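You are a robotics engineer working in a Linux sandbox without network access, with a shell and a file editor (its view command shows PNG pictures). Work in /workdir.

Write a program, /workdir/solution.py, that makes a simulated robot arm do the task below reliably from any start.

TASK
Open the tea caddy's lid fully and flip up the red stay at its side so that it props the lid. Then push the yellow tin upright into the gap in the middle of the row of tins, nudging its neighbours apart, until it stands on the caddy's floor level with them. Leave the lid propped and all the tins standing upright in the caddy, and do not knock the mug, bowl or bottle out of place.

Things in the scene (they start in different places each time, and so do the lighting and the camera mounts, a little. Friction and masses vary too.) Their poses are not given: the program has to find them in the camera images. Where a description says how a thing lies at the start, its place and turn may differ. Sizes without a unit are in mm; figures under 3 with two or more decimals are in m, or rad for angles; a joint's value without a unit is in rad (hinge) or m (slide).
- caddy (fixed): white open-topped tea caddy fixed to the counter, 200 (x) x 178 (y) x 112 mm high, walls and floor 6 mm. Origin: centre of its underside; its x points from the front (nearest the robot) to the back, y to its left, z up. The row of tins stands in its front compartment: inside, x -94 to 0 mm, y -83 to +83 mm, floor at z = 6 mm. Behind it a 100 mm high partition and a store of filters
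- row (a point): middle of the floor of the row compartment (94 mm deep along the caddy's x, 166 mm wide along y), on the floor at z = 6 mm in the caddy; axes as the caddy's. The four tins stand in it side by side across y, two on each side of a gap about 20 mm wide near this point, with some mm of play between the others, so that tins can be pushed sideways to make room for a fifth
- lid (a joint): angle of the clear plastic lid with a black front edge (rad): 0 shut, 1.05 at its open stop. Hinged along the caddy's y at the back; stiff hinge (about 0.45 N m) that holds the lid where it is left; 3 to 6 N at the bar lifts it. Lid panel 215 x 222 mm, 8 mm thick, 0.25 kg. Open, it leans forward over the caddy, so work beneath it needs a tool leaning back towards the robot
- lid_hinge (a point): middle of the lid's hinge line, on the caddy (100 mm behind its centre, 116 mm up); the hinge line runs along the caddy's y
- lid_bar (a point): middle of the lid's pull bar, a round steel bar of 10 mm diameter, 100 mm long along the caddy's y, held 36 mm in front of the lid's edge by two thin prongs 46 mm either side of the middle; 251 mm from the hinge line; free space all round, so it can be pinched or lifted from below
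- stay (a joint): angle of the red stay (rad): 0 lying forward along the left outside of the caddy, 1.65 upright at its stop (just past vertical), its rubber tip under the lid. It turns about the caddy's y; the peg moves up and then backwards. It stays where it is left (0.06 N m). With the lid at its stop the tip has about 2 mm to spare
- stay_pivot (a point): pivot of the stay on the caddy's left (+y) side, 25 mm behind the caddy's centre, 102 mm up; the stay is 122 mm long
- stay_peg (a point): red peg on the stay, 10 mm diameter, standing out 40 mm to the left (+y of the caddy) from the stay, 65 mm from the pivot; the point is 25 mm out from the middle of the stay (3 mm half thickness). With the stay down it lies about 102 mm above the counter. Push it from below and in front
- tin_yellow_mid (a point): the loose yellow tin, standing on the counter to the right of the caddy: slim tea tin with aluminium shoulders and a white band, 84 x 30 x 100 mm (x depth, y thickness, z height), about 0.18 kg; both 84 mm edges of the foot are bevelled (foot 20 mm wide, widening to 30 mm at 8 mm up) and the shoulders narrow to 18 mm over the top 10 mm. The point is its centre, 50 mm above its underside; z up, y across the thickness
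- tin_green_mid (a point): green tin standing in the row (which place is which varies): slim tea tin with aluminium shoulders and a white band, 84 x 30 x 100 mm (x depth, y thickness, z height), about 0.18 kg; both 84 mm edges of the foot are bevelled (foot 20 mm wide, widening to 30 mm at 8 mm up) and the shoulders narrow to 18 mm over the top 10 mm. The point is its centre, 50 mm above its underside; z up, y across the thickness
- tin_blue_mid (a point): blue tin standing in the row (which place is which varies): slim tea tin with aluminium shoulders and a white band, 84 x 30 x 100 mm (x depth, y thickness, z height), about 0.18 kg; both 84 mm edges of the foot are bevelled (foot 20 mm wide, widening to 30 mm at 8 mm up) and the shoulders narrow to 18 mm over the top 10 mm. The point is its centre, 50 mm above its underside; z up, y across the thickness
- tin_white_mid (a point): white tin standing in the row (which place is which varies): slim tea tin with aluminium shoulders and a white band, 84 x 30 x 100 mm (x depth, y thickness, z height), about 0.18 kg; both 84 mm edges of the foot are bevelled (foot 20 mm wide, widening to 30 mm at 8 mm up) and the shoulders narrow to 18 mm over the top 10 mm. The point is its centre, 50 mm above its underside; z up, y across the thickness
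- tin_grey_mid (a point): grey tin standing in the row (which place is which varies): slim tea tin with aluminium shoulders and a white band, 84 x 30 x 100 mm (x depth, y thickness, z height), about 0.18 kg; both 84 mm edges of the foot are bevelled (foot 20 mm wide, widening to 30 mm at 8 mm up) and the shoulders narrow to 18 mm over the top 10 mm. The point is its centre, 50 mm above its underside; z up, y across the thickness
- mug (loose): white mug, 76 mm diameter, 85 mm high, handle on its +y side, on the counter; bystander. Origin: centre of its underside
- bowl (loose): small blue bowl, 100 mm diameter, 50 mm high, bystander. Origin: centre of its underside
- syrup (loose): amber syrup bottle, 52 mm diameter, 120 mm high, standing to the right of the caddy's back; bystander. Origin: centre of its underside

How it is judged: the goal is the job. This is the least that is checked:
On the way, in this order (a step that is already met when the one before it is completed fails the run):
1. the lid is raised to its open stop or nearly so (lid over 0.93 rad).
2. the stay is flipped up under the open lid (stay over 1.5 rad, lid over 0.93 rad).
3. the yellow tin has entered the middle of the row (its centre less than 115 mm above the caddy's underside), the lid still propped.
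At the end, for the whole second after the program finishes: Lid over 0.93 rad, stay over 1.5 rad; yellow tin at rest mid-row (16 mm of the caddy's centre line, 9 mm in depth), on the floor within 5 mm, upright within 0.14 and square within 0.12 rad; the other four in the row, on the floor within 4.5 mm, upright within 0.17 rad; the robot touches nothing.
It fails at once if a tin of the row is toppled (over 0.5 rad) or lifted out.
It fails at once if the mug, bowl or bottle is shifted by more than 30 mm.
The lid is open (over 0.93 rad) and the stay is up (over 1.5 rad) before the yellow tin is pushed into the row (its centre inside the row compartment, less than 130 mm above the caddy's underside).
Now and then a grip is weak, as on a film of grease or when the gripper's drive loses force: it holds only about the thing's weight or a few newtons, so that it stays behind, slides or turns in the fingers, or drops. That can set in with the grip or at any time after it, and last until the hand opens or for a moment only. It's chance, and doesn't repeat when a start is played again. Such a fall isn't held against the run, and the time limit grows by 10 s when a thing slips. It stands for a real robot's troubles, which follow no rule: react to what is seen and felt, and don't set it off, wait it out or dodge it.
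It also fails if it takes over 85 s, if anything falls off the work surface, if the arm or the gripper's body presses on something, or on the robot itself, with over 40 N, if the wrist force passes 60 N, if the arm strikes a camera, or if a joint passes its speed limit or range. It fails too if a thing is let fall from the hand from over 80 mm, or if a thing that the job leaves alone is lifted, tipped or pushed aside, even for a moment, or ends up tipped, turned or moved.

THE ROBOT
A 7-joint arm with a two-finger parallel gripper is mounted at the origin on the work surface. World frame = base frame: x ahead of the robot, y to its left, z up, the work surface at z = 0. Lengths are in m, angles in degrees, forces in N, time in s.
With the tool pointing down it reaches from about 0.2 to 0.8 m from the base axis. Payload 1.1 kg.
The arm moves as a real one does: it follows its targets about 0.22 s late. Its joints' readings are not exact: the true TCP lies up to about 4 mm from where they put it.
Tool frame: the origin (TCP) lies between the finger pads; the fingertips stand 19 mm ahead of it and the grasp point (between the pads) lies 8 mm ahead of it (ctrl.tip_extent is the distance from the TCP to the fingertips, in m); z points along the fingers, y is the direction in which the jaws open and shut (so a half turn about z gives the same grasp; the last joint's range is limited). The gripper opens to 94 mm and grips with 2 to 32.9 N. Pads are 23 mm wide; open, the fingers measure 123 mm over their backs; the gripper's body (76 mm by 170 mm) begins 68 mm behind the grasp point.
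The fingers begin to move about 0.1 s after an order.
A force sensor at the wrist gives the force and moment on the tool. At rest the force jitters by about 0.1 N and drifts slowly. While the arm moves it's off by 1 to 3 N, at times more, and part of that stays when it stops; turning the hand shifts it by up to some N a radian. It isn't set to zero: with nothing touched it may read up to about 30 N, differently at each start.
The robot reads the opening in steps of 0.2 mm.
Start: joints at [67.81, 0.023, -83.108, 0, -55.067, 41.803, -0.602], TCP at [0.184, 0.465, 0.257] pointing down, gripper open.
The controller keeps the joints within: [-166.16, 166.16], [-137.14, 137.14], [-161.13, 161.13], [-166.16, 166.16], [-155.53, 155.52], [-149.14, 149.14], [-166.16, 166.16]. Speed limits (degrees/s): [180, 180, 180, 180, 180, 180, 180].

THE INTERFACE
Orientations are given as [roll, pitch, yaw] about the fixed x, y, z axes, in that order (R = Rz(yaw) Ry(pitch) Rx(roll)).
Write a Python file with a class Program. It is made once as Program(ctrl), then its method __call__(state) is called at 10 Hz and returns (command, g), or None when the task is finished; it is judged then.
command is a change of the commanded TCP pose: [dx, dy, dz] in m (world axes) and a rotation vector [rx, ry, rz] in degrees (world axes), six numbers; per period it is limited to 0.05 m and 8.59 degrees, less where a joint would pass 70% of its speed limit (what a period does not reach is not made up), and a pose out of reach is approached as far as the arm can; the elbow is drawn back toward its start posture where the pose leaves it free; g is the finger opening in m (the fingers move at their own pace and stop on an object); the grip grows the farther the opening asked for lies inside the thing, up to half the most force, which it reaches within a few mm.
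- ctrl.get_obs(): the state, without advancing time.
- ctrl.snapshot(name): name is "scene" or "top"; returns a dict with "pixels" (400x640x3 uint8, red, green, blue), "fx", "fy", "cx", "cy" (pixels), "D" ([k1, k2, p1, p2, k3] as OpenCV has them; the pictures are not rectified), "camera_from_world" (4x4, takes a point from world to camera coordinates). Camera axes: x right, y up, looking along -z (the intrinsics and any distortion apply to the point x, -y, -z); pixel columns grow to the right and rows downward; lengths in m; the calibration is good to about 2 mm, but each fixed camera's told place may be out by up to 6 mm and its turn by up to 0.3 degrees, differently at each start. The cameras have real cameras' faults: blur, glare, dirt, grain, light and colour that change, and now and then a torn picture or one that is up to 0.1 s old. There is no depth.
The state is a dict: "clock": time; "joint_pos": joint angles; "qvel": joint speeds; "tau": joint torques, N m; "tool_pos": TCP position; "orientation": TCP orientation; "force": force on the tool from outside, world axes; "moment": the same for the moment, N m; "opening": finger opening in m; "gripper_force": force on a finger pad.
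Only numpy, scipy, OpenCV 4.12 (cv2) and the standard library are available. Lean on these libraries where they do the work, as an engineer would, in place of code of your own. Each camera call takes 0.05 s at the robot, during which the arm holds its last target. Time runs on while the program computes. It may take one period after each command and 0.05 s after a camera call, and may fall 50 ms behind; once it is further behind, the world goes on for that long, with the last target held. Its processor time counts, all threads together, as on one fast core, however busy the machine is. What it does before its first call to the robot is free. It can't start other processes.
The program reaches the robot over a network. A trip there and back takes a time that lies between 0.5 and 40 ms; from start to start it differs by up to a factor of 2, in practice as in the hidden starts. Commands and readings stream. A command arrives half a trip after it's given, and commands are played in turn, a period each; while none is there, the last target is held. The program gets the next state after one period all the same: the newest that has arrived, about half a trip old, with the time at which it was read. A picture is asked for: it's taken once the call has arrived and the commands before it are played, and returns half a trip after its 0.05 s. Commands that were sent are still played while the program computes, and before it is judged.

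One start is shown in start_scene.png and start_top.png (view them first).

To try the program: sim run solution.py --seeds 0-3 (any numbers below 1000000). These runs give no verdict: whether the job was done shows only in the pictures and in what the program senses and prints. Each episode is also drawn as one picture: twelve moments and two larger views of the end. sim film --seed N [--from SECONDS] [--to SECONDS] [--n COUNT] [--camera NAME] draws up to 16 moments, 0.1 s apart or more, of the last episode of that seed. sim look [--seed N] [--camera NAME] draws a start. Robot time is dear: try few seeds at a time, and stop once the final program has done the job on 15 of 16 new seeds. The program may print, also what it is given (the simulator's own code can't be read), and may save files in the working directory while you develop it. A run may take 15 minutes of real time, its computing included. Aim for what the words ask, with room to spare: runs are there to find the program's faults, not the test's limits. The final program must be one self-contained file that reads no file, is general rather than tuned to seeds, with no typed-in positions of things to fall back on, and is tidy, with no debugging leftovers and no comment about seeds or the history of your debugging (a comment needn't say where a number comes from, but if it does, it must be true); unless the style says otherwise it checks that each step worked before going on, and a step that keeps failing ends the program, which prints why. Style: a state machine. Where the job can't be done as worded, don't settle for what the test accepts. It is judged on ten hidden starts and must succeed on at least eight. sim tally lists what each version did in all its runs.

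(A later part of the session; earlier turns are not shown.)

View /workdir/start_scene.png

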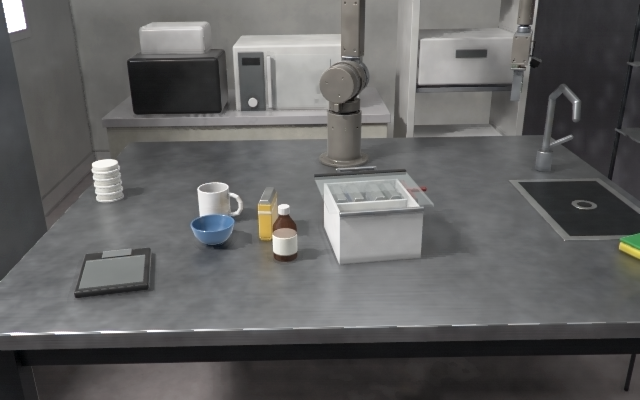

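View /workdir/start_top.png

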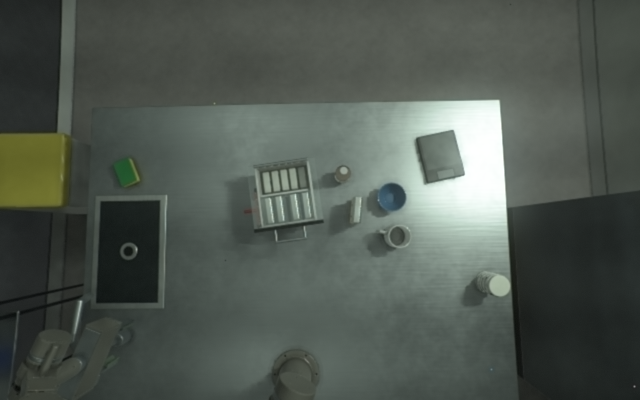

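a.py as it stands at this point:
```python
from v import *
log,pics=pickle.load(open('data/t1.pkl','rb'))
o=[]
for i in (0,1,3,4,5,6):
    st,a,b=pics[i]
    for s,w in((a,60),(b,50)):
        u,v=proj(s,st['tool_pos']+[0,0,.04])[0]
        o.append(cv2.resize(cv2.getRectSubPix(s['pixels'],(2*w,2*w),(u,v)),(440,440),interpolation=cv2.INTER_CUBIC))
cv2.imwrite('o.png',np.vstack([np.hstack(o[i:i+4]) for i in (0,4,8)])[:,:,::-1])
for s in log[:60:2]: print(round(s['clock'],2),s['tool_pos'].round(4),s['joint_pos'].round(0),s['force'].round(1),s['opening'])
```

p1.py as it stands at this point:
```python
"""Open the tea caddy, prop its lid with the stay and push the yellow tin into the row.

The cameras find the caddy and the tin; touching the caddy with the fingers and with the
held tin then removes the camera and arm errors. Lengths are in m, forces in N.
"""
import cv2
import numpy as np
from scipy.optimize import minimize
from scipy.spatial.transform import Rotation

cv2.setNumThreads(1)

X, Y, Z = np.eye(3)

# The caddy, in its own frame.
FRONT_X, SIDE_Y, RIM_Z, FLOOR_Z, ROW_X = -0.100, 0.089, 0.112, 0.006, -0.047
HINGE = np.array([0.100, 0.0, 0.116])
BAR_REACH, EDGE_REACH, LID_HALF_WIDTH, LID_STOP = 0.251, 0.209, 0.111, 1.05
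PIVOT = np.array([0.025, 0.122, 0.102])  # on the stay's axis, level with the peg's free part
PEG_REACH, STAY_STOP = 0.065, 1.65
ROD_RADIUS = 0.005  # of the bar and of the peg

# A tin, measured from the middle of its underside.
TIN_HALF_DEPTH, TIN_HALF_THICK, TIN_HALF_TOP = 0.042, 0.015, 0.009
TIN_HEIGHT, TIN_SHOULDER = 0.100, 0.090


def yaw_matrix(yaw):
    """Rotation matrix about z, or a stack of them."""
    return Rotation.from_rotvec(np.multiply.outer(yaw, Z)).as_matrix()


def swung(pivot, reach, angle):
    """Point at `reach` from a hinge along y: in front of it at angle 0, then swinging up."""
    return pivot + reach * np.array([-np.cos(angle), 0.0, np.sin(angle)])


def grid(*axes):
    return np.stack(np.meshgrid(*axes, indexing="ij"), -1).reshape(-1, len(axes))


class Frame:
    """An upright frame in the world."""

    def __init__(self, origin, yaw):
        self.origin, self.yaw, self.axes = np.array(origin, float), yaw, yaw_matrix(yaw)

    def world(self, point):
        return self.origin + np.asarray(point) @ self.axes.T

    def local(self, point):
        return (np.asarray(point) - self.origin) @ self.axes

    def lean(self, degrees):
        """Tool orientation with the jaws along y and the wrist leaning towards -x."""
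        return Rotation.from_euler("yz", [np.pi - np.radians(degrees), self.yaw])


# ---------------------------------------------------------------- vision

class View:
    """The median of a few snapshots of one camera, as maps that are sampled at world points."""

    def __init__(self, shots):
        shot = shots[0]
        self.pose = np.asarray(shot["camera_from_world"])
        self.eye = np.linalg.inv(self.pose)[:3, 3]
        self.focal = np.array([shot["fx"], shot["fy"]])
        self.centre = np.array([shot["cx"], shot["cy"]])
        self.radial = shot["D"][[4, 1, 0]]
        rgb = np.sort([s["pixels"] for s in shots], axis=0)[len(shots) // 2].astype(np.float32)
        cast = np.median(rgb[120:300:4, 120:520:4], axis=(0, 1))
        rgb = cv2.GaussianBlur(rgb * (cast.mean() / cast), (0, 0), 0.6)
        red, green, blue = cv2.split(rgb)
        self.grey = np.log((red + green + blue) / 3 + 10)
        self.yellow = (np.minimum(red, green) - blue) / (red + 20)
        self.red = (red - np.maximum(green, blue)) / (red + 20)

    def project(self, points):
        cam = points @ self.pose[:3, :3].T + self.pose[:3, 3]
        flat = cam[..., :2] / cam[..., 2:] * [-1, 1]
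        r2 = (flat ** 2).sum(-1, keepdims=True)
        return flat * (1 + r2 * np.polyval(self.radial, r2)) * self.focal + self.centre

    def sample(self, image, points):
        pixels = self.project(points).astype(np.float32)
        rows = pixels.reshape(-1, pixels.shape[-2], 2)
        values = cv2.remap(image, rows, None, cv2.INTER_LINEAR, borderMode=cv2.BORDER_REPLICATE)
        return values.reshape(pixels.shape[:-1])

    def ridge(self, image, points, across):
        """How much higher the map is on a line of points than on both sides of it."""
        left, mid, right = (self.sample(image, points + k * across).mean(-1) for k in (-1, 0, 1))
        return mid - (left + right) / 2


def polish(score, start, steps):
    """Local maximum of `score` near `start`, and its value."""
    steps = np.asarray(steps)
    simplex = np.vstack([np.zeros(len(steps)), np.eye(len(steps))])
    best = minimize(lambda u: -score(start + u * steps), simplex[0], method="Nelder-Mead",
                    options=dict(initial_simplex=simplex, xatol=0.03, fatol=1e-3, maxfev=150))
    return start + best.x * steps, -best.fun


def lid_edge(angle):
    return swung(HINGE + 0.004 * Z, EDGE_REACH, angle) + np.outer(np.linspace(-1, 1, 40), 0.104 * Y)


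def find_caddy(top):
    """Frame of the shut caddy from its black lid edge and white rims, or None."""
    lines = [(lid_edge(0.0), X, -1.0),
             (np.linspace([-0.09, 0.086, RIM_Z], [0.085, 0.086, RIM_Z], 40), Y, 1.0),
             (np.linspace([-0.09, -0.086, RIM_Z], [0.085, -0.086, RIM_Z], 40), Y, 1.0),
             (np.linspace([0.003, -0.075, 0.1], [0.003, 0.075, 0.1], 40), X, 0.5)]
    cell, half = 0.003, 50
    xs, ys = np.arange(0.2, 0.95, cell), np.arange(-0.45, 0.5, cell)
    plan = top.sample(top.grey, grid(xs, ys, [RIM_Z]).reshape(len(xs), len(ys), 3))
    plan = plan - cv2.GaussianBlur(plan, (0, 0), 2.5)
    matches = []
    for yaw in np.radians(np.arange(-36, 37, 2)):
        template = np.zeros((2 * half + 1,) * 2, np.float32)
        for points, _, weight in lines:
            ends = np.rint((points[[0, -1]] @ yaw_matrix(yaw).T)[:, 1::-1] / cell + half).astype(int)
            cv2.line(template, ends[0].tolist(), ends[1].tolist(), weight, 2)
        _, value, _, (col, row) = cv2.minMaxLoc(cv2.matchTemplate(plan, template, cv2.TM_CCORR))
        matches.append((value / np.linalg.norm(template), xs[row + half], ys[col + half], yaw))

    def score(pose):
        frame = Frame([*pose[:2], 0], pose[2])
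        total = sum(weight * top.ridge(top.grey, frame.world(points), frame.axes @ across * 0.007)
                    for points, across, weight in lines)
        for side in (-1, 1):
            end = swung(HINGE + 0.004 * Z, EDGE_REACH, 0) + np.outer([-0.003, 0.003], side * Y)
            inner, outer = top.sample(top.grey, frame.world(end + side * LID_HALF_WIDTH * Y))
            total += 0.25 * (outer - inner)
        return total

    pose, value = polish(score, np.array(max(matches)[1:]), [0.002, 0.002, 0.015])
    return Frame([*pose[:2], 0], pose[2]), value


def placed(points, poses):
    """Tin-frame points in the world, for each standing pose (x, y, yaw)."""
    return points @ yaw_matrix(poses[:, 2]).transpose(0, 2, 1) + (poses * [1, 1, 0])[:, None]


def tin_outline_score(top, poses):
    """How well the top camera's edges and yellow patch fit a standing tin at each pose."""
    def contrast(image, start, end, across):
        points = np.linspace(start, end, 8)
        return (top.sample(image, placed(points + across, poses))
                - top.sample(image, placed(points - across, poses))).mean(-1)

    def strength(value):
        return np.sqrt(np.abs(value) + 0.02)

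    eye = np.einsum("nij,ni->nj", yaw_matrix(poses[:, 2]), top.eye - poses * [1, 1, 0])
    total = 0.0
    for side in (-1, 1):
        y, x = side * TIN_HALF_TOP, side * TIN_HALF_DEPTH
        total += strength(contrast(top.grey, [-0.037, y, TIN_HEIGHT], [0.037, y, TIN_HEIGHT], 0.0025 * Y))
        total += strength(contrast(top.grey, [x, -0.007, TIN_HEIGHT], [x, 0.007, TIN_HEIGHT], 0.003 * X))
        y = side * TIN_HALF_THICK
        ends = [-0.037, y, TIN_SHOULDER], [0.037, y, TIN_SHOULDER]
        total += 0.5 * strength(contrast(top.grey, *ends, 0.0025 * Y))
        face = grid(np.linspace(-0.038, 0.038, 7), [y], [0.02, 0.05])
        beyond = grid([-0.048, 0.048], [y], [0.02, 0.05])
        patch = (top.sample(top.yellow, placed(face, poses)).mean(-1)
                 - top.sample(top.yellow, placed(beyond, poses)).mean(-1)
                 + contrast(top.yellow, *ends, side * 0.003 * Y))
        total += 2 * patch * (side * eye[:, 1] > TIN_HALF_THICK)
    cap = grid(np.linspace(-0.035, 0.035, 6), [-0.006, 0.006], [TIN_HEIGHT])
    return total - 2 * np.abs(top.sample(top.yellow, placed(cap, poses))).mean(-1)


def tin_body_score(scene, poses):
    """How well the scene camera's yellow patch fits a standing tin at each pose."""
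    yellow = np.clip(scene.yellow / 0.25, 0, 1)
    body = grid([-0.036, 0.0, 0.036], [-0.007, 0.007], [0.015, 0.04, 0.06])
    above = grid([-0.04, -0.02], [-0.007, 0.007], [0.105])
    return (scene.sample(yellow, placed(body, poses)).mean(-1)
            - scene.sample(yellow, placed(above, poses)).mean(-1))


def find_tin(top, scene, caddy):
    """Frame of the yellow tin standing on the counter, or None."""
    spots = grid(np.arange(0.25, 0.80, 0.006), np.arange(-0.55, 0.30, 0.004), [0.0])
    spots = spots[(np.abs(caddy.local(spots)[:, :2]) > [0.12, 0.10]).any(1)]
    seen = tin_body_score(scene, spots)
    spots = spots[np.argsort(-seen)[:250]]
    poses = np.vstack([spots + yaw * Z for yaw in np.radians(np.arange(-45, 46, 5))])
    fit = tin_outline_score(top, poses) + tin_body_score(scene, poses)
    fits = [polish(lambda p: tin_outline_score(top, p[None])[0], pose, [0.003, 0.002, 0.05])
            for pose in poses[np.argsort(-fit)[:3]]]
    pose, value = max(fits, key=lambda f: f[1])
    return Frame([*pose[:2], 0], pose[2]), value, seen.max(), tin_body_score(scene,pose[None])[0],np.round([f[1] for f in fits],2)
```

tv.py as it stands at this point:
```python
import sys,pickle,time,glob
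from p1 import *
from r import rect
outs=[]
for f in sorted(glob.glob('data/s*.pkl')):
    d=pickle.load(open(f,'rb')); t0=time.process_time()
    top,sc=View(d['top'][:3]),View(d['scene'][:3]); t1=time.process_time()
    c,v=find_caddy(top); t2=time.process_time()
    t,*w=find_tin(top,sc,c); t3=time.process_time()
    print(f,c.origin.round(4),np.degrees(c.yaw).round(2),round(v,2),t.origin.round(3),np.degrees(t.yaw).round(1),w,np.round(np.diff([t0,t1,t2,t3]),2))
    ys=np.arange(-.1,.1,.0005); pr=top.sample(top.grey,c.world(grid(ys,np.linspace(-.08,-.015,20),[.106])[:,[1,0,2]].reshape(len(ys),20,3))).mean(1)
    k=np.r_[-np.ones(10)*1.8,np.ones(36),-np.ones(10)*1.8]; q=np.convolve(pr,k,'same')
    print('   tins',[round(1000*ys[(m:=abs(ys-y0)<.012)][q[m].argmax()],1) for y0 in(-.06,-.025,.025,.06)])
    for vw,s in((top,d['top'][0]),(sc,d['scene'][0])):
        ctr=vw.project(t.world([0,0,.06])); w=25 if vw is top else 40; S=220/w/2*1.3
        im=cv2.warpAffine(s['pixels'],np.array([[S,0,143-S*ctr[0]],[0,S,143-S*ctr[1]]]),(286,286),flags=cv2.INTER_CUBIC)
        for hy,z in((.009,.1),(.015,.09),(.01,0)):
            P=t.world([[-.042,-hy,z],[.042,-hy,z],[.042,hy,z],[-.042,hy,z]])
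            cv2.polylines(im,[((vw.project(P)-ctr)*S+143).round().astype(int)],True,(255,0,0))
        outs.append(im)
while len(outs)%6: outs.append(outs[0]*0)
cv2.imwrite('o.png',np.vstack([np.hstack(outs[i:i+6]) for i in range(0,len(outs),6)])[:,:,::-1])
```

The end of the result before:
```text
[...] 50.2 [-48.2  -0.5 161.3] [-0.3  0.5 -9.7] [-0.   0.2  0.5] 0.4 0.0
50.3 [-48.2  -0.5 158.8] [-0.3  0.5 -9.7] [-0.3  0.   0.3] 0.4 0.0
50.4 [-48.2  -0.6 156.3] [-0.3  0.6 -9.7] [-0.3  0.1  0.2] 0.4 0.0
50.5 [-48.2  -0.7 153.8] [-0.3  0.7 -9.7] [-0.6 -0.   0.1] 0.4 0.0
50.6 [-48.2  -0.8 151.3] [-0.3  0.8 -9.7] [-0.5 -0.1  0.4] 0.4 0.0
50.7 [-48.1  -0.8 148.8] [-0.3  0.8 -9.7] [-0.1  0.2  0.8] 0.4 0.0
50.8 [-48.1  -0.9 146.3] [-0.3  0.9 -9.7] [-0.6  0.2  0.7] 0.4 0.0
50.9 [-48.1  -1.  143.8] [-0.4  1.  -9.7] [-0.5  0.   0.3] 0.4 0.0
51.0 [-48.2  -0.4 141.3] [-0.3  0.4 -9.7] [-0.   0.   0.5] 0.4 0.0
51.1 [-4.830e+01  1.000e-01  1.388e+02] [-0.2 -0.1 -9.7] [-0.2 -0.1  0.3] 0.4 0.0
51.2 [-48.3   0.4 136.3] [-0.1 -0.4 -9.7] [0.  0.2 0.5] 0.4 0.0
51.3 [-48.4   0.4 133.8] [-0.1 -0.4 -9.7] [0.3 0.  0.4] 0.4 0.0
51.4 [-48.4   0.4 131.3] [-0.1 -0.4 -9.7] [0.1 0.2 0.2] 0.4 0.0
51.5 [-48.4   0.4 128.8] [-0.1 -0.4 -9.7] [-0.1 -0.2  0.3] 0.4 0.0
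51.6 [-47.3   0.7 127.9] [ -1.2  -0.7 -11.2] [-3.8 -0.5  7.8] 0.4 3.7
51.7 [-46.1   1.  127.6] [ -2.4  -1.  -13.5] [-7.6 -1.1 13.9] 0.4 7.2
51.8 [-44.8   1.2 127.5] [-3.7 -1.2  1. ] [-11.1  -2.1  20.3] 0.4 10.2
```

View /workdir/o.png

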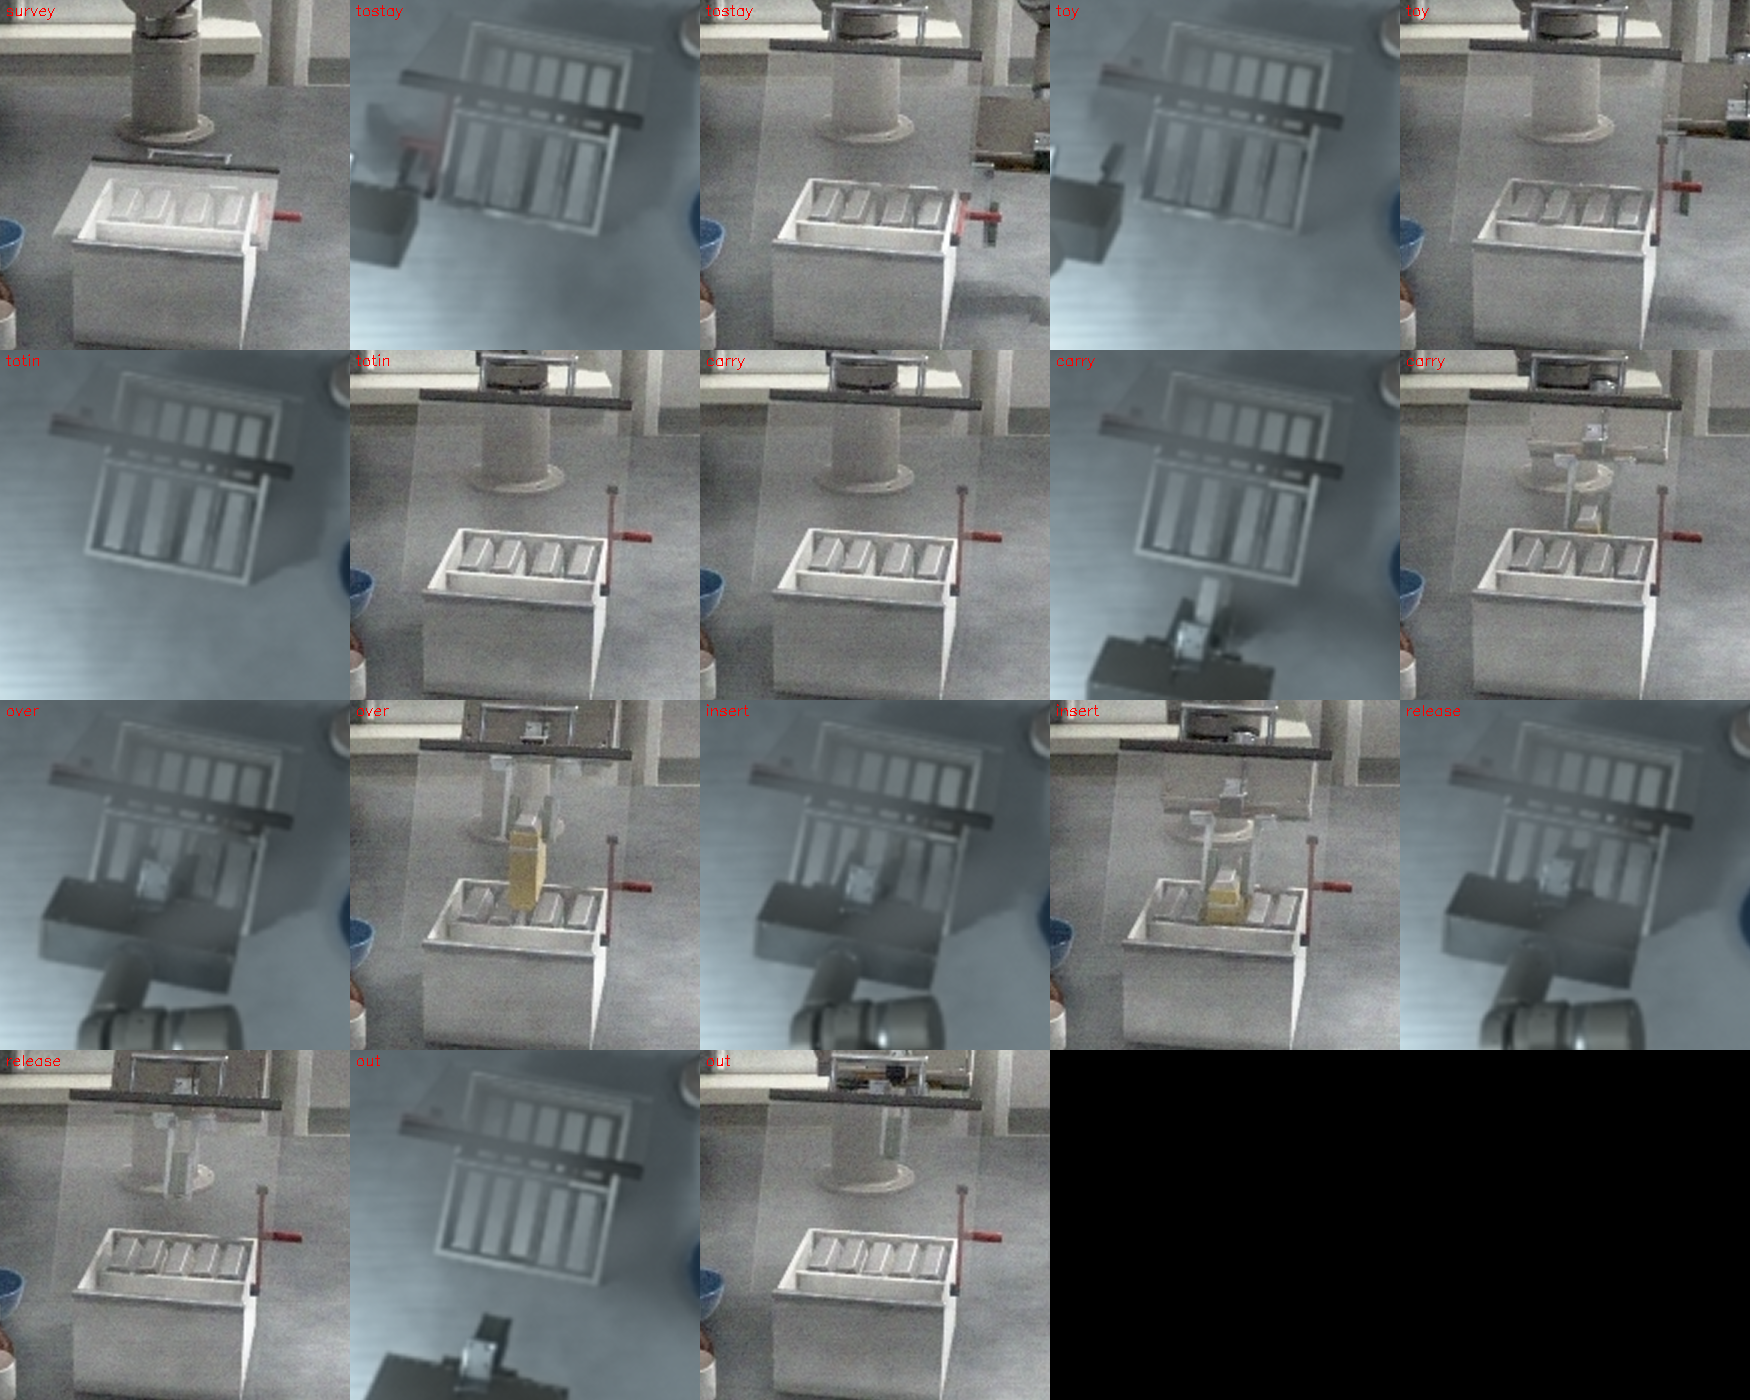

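```bash
cd /workdir; cat > solution.py <<'E'
"""Open the tea caddy, prop its lid with the stay and push the yellow tin into the row.

The cameras find the caddy and the tin; touching the caddy with the fingers and with the
held tin then takes out the errors of the cameras and the arm. Lengths are in m, forces
in N, leans of the tool in degrees and other angles in rad.
"""
import cv2
import numpy as np
from scipy.optimize import minimize
from scipy.spatial.transform import Rotation

cv2.setNumThreads(1)

X, Y, Z = np.eye(3)
PERIOD = 0.1

# The caddy, in its own frame.
FRONT_X, SIDE_Y, RIM_Z, FLOOR_Z, ROW_X = -0.100, 0.089, 0.112, 0.006, -0.047
HINGE = np.array([0.100, 0.0, 0.116])
BAR_REACH, EDGE_REACH, LID_HALF_WIDTH, LID_STOP = 0.251, 0.209, 0.111, 1.05
PIVOT = np.array([0.025, 0.122, 0.102])  # on the stay's axis, abreast of the peg's free part
PEG_REACH, STAY_STOP = 0.065, 1.65
ROD_RADIUS = 0.005  # of the bar and of the peg

# A tin, measured from the middle of its underside.
TIN_HALF_DEPTH, TIN_HALF_THICK, TIN_HALF_TOP = 0.042, 0.015, 0.009
TIN_HEIGHT, TIN_SHOULDER = 0.100, 0.090
ROW_TOP = FLOOR_Z + TIN_HEIGHT

# The gripper and how it is used.
TIP, GRASP_POINT, FINGER_HALF_WIDTH, FINGER_THICK, WIDE_OPEN = 0.019, 0.008, 0.0115, 0.0145, 0.094
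LEAN = 35  # keeps the gripper's body clear of the open lid
GRIP_HEIGHT, AROUND_TIN, SQUEEZE = 0.074, 0.054, 0.015
CARRY_HEIGHT = 0.105  # of the tin's foot, which passes over the mug and the bowl
BUMP_FORCE = 32.0
MAX_FAILURES = 4


# ---------------------------------------------------------------- geometry

def yaw_matrix(yaw):
    """Rotation matrix about z, or a stack of them."""
    return Rotation.from_rotvec(np.multiply.outer(yaw, Z)).as_matrix()


def grid(*axes):
    return np.stack(np.meshgrid(*axes, indexing="ij"), -1).reshape(-1, len(axes))


def swung(pivot, reach, angle):
    """Point at `reach` from a hinge along y: in front of it at angle 0, then swinging up."""
    return pivot + reach * np.array([-np.cos(angle), 0.0, np.sin(angle)])


def on_tool(lean, ahead, above):
    """Offset from the TCP of a leaning tool: along the fingers, and towards their upper side."""
    sin, cos = np.sin(np.radians(lean)), np.cos(np.radians(lean))
    return ahead * np.array([sin, 0.0, -cos]) + above * np.array([cos, 0.0, sin])


def under_rod(rod, lean, depth):
    """TCP position at which a rod lies on the fingers' upper side, `depth` behind their tips."""
    return rod - on_tool(lean, TIP - depth, FINGER_HALF_WIDTH + ROD_RADIUS)


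TOE = on_tool(LEAN, TIP, FINGER_HALF_WIDTH)  # foremost edge of the fingertips
HEEL = on_tool(LEAN, TIP, -FINGER_HALF_WIDTH)  # lowest edge of the fingertips
HOLD = GRIP_HEIGHT * Z - on_tool(LEAN, GRASP_POINT, 0)  # TCP from the held tin's foot


class Frame:
    """An upright frame in the world."""

    def __init__(self, origin, yaw):
        self.origin, self.yaw, self.axes = np.array(origin, float), yaw, yaw_matrix(yaw)

    def world(self, point):
        return self.origin + np.asarray(point) @ self.axes.T

    def local(self, point):
        return (np.asarray(point) - self.origin) @ self.axes

    def lean(self, lean):
        """Tool orientation with the jaws along y and the wrist leaning towards -x."""
        return Rotation.from_euler("yz", [np.pi - np.radians(lean), self.yaw])


# ---------------------------------------------------------------- vision

class View:
    """The median of a few snapshots of one camera, as maps that are sampled at world points.

    `bias` is where the camera's calibration puts a thing less where it really is.
    """

    def __init__(self, shots, bias):
        shot = shots[0]
        self.bias = bias
        self.pose = np.asarray(shot["camera_from_world"])
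        self.eye = np.linalg.inv(self.pose)[:3, 3]
        self.focal = np.array([shot["fx"], shot["fy"]])
        self.centre = np.array([shot["cx"], shot["cy"]])
        self.radial = np.asarray(shot["D"])[[4, 1, 0]]
        rgb = np.sort([s["pixels"] for s in shots], axis=0)[len(shots) // 2].astype(np.float32)
        cast = np.median(rgb[120:300:4, 120:520:4], axis=(0, 1))
        red, green, blue = cv2.split(cv2.GaussianBlur(rgb * (cast.mean() / cast), (0, 0), 0.6))
        self.grey = np.log((red + green + blue) / 3 + 10)
        self.yellow = (np.minimum(red, green) - blue) / (red + 20)
        self.red = (red - np.maximum(green, blue)) / (red + 20)

    def project(self, points):
        cam = (points + self.bias) @ self.pose[:3, :3].T + self.pose[:3, 3]
        flat = cam[..., :2] / cam[..., 2:] * [-1, 1]
        r2 = (flat ** 2).sum(-1, keepdims=True)
        return flat * (1 + r2 * np.polyval(self.radial, r2)) * self.focal + self.centre

    def sample(self, image, points):
        pixels = self.project(points).astype(np.float32)
        rows = pixels.reshape(-1, pixels.shape[-2], 2)
        values = cv2.remap(image, rows, None, cv2.INTER_LINEAR, borderMode=cv2.BORDER_REPLICATE)
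        return values.reshape(pixels.shape[:-1])

    def mean(self, image, points):
        return self.sample(image, points).mean(-1)

    def ridge(self, image, points, across):
        """How much higher the map is on a line of points than on both sides of it."""
        left, mid, right = (self.mean(image, points + k * across) for k in (-1, 0, 1))
        return mid - (left + right) / 2


def polish(score, start, steps):
    """Local maximum of `score` near `start`, and its value."""
    steps = np.asarray(steps)
    simplex = np.vstack([np.zeros(len(steps)), np.eye(len(steps))])
    best = minimize(lambda u: -score(start + u * steps), simplex[0], method="Nelder-Mead",
                    options=dict(initial_simplex=simplex, xatol=0.03, fatol=1e-3, maxfev=150))
    return start + best.x * steps, -best.fun


def lid_edge(angle, ys=np.linspace(-0.104, 0.104, 40)):
    return swung(HINGE + 0.004 * Z, EDGE_REACH, angle) + np.outer(ys, Y)


def peg_line(angle):
    return swung(PIVOT, PEG_REACH, angle) + np.outer(np.linspace(-0.006, 0.012, 8), Y)


def shut_edge_ends(view, caddy, shift=0.0):
    """Contrast at the two ends of the shut lid's black edge."""
    outer, inner = (caddy.world(lid_edge(0.0, [-half, half])) + shift
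                    for half in (LID_HALF_WIDTH + 0.003, LID_HALF_WIDTH - 0.003))
    return view.mean(view.grey, outer) - view.mean(view.grey, inner)


def find_caddy(top):
    """Frame of the shut caddy, from its black lid edge and its white rims, or None."""
    lines = [(lid_edge(0.0), X, -1.0),
             (np.linspace([-0.09, 0.086, RIM_Z], [0.085, 0.086, RIM_Z], 40), Y, 1.0),
             (np.linspace([-0.09, -0.086, RIM_Z], [0.085, -0.086, RIM_Z], 40), Y, 1.0),
             (np.linspace([0.003, -0.075, 0.1], [0.003, 0.075, 0.1], 40), X, 0.5)]
    cell, half = 0.003, 50
    xs, ys = np.arange(0.2, 0.95, cell), np.arange(-0.45, 0.5, cell)
    plan = top.sample(top.grey, grid(xs, ys, [RIM_Z]).reshape(len(xs), len(ys), 3))
    plan = plan - cv2.GaussianBlur(plan, (0, 0), 2.5)
    matches = []
    for yaw in np.radians(np.arange(-36, 37, 2)):
        template = np.zeros((2 * half + 1,) * 2, np.float32)
        for points, _, weight in lines:
            ends = (points[[0, -1]] @ yaw_matrix(yaw).T)[:, 1::-1] / cell + half
            cv2.line(template, *np.rint(ends).astype(int).tolist(), weight, 2)
        _, value, _, (col, row) = cv2.minMaxLoc(cv2.matchTemplate(plan, template, cv2.TM_CCORR))
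        matches.append((value / np.linalg.norm(template), xs[row + half], ys[col + half], yaw))

    def score(pose):
        caddy = Frame([*pose[:2], 0], pose[2])
        return 0.5 * shut_edge_ends(top, caddy) + sum(
            weight * top.ridge(top.grey, caddy.world(points), caddy.axes @ across * 0.007)
            for points, across, weight in lines)

    pose, value = polish(score, np.array(max(matches)[1:]), [0.002, 0.002, 0.015])
    return Frame([*pose[:2], 0], pose[2]) if value > 0.4 else None


def scene_bias(scene, caddy):
    """Shift that lays the shut caddy's black edge and red peg onto the scene picture."""
    span = np.arange(-0.022, 0.0221, 0.001)
    shifts = grid([0.0], span, span)[:, None]
    score = (0.5 * shut_edge_ends(scene, caddy, shifts)
             - scene.ridge(scene.grey, caddy.world(lid_edge(0.0)) + shifts, 0.008 * Z)
             + 2 * scene.ridge(scene.red, caddy.world(peg_line(0.0)) + shifts, 0.009 * Z))
    return shifts[score.argmax(), 0]


def lid_angle(top, scene, caddy):
    angles = np.arange(0.0, 1.15, 0.01)
    edges = caddy.world([lid_edge(a) for a in angles])
    score = (top.ridge(top.grey, edges, caddy.axes @ X * 0.009)
             + scene.ridge(scene.grey, edges, 0.009 * Z))
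    return angles[score.argmin()]


def stay_angle(top, scene, caddy):
    angles = np.arange(0.0, 1.8, 0.02)
    pegs = caddy.world([peg_line(a) for a in angles])
    score = (top.ridge(top.red, pegs, caddy.axes @ X * 0.012)
             + scene.ridge(scene.red, pegs, 0.01 * Z))
    return angles[score.argmax()]


def row_tops(top, caddy, near):
    """Where across the row the bright tin tops lie, one for each y in `near`, and how clearly."""
    ys = np.add.outer(near, np.arange(-0.011, 0.0111, 0.0005))
    line = np.linspace([-0.082, 0, ROW_TOP], [-0.02, 0, ROW_TOP], 20)
    lines = caddy.world(line + ys[..., None, None] * Y)
    across = caddy.axes @ Y
    score = sum(top.mean(top.grey, lines + side * 0.006 * across)
                - top.mean(top.grey, lines + side * 0.012 * across) for side in (-1, 1))
    return ys[np.arange(len(ys)), score.argmax(1)], score.max(1)


def placed(points, poses):
    """Points of a tin in the world, for each of its poses (x, y, yaw) on the counter."""
    return points @ yaw_matrix(poses[:, 2]).transpose(0, 2, 1) + (poses * [1, 1, 0])[:, None]


def tin_outline_score(top, poses):
    """How well the top camera's edges and yellow patch fit a standing tin at each pose."""
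    def mean(image, points):
        return top.mean(image, placed(points, poses))

    def contrast(image, start, end, across):
        points = np.linspace(start, end, 6)
        return mean(image, points + across) - mean(image, points - across)

    def edge(start, end, across):
        return np.sqrt(np.abs(contrast(top.grey, start, end, across)) + 0.02)

    eye = np.einsum("nij,ni->nj", yaw_matrix(poses[:, 2]), top.eye - poses * [1, 1, 0])
    total = 0.0
    for side in (-1, 1):
        x, y = side * TIN_HALF_DEPTH, side * TIN_HALF_TOP
        total += edge([-0.037, y, TIN_HEIGHT], [0.037, y, TIN_HEIGHT], 0.0025 * Y)
        total += edge([x, -0.007, TIN_HEIGHT], [x, 0.007, TIN_HEIGHT], 0.003 * X)
        y = side * TIN_HALF_THICK
        shoulder = [-0.037, y, TIN_SHOULDER], [0.037, y, TIN_SHOULDER]
        total += 0.5 * edge(*shoulder, 0.0025 * Y)
        patch = (mean(top.yellow, grid(np.linspace(-0.038, 0.038, 5), [y], [0.02, 0.05]))
                 - mean(top.yellow, grid([-0.048, 0.048], [y], [0.02, 0.05]))
                 + contrast(top.yellow, *shoulder, side * 0.003 * Y))
        total += 2 * patch * (side * eye[:, 1] > TIN_HALF_THICK)
    cap = grid(np.linspace(-0.035, 0.035, 4), [-0.006, 0.006], [TIN_HEIGHT])
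    return total - 2 * np.abs(top.sample(top.yellow, placed(cap, poses))).mean(-1)


def tin_body_score(scene, poses):
    """How well the scene camera's yellow patch fits a standing tin at each pose, up to 1."""
    yellow = np.clip(scene.yellow / 0.25, 0, 1)
    body = grid([-0.036, 0.0, 0.036], [-0.007, 0.007], [0.015, 0.04, 0.06])
    above = grid([-0.04, -0.02], [-0.007, 0.007], [0.105])
    return scene.mean(yellow, placed(body, poses)) - scene.mean(yellow, placed(above, poses))


def find_tin(top, scene, caddy):
    """Frame of the yellow tin standing on the counter, or None."""
    spots = grid(np.arange(0.25, 0.80, 0.006), np.arange(-0.55, 0.30, 0.004), [0.0])
    spots = spots[(np.abs(caddy.local(spots)[:, :2]) > [0.12, 0.10]).any(1)]
    spots = spots[np.argsort(-tin_body_score(scene, spots))[:300]]
    poses = np.vstack([spots + yaw * Z for yaw in np.radians(np.arange(-45, 46, 6))])
    fit = tin_outline_score(top, poses) + tin_body_score(scene, poses)
    pose, value = max((polish(lambda p: tin_outline_score(top, p[None])[0], start, [0.003, 0.002, 0.05])
                       for start in poses[np.argsort(-fit)[:2]]), key=lambda found: found[1])
    return Frame([*pose[:2], 0], pose[2]) if value > 1.8 else None


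def tin_offset(scene, tin, lowest):
    """Where the tin's far end is seen (y, z), from where `tin` has it, and how clearly.

    Only the part of the tin more than `lowest` above its foot is taken to be in view.
    """
    shifts = grid([0.0], np.arange(-0.012, 0.0121, 0.001), np.arange(-0.04, 0.0601, 0.001))
    across = np.linspace(-0.01, 0.01, 5)

    def yellow(ys, zs):
        return scene.mean(scene.yellow, tin.world(grid([TIN_HALF_DEPTH], ys, zs) + shifts[:, None]))

    heights = np.linspace(lowest, 0.066, 5)
    score = (yellow(across, [0.066, 0.082, 0.086]) - yellow(across, [0.074, 0.093, 0.097])
             + yellow([-0.012, 0.012], heights) - yellow([-0.019, 0.019], heights))
    return shifts[score.argmax(), 1:], score.max()
E
cat > tv2.py <<'E'
import sys,pickle,time,glob
from solution import *
o=[]
for f in sorted(glob.glob('data/s*.pkl')):
    d=pickle.load(open(f,'rb')); top,sc=View(d['top'][:3],0),View(d['scene'][:3],0)
    c=find_caddy(top); sc.bias=scene_bias(sc,c); t=find_tin(top,sc,c)
    print(f,sc.bias*1000,lid_angle(top,sc,c),stay_angle(top,sc,c),t.origin.round(3),tin_offset(sc,t,.02),row_tops(top,c,[-.025,.025]))
    zs=np.arange(-.005,.11,.001); P=t.world(grid(zs,[TIN_HALF_DEPTH],np.linspace(-.03,.03,61))[:,[1,2,0]].reshape(len(zs),61,3))
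    o.append(np.vstack([sc.sample(sc.yellow,P)[::-1]*450,(sc.sample(sc.grey,P)[::-1]-3.5)*120]))
cv2.imwrite('o.png',cv2.resize(np.hstack(o).clip(0,255).astype(np.uint8),None,fx=3,fy=3))
d=pickle.load(open('data/r4178.pkl','rb')); c=Frame(*d['caddy']); P=d['pics']
top=View(P[0][3],0); s=find_caddy(top); tb=s.origin-c.origin; sb=tb+scene_bias(View(P[1][3],0),s)
for tag,n,st,sh in P:
    if n=='top': top=View(sh,tb); continue
    sc=View(sh,sb); t=Frame(st['tool_pos']-c.axes@HOLD,c.yaw)
    print(tag,lid_angle(top,sc,c),stay_angle(top,sc,c),tin_offset(sc,t,.05),row_tops(top,c,[-.025,0,.025]))
E
python3 tv2.py
```

View /workdir/o.png

```text
data/s0.pkl [0.00000000e+00 2.08166817e-14 6.00000000e+00] 0.02 0.0 [ 0.457 -0.38   0.   ] (array([ 1.04083409e-17, -1.10000000e-02]), np.float32(0.29068586)) (array([-0.027 ,  0.0245]), array([0.4871273 , 0.44898748], dtype=float32))
data/s1.pkl [ 0.  1. 12.] 0.01 0.0 [ 0.498 -0.178  0.   ] (array([ 1.04083409e-17, -1.50000000e-02]), np.float32(0.32464442)) (array([-0.0225,  0.0275]), array([0.567379  , 0.50324726], dtype=float32))
data/s2.pkl [ 0. -9.  1.] 0.0 0.0 [ 0.588 -0.281  0.   ] (array([-0.002, -0.011]), np.float32(0.3945702)) (array([-0.027 ,  0.0245]), array([0.4406271 , 0.25362778], dtype=float32))
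data/s3.pkl [ 0. -2. 22.] 0.01 0.0 [ 0.596 -0.325  0.   ] (array([ 0.003, -0.012]), np.float32(0.36429495)) (array([-0.023 ,  0.0225]), array([0.27034092, 0.1513915 ], dtype=float32))
data/s4.pkl [ 0. -1.  9.] 0.0 0.16 [ 0.453 -0.433  0.   ] (array([ 1.04083409e-17, -1.40000000e-02]), np.float32(0.31710786)) (array([-0.027 ,  0.0265]), array([0.39153576, 0.3025732 ], dtype=float32))
data/s5.pkl [ 0. -2. 14.] 0.0 0.0 [ 0.45  -0.339  0.   ] (array([-0.003, -0.012]), np.float32(0.2252311)) (array([-0.0245,  0.0255]), array([0.47192097, 0.40447187], dtype=float32))
data/s6.pkl [0. 3. 5.] 0.07 0.0 [ 0.615 -0.273  0.   ] (array([-0.009, -0.005]), np.float32(0.4242949)) (array([-0.0225,  0.0265]), array([0.38250303, 0.41144848], dtype=float32))
data/s7.pkl [ 0. 13.  6.] 0.05 0.0 [ 0.576 -0.339  0.   ] (array([-0.012,  0.019]), np.float32(0.4508087)) (array([-0.026,  0.024]), array([0.5567641, 0.4928894], dtype=float32))
survey 0.01 0.0 (array([0.012, 0.006]), np.float32(0.04682549)) (array([-0.023 ,  0.0105,  0.0225]), array([0.27025747, 0.0468092 , 0.15059757], dtype=float32))
tostay 0.85 0.0 (array([1.04083409e-17, 3.00000000e-02]), np.float32(0.017462729)) (array([-0.023 ,  0.0085,  0.0215]), array([0.33062077, 0.14857197, 0.14531803], dtype=float32))
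toy 0.85 0.52 (array([0.007, 0.047]), np.float32(0.01596891)) (array([-0.023 ,  0.0085,  0.021 ]), array([0.26950788, 0.1601944 , 0.12122822], dtype=float32))
totin 0.85 0.52 (array([-0.012, -0.025]), np.float32(0.058046706)) (array([-0.023 ,  0.01  ,  0.0225]), array([0.44471693, 0.09208727, 0.2707796 ], dtype=float32))
carry 0.85 0.52 (array([ 0.011, -0.013]), np.float32(0.41683167)) (array([-0.023 ,  0.01  ,  0.0225]), array([0.44471693, 0.09208727, 0.2707796 ], dtype=float32))
carry 0.85 0.52 (array([0.003, 0.007]), np.float32(0.053438637)) (array([-0.023 ,  0.01  ,  0.0225]), array([0.4566369 , 0.09561062, 0.27699995], dtype=float32))
over 0.84 0.52 (array([ 0.001, -0.017]), np.float32(0.16461635)) (array([-0.0325,  0.011 ,  0.014 ]), array([0.18342781, 0.21869087, 0.20350742], dtype=float32))
insert 0.84 0.52 (array([ 0.003, -0.016]), np.float32(0.1380637)) (array([-0.036,  0.005,  0.018]), array([0.21631336, 0.2727747 , 0.09384584], dtype=float32))
release 0.84 0.52 (array([1.04083409e-17, 5.50000000e-02]), np.float32(0.025244918)) (array([-0.0315,  0.011 ,  0.03  ]), array([0.28302193, 0.15021086, 0.15117311], dtype=float32))
out 0.85 0.52 (array([-0.006,  0.05 ]), np.float32(0.03283388)) (array([-0.0315,  0.001 ,  0.0315]), array([0.40600967, 0.41058397, 0.32616425], dtype=float32))
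```

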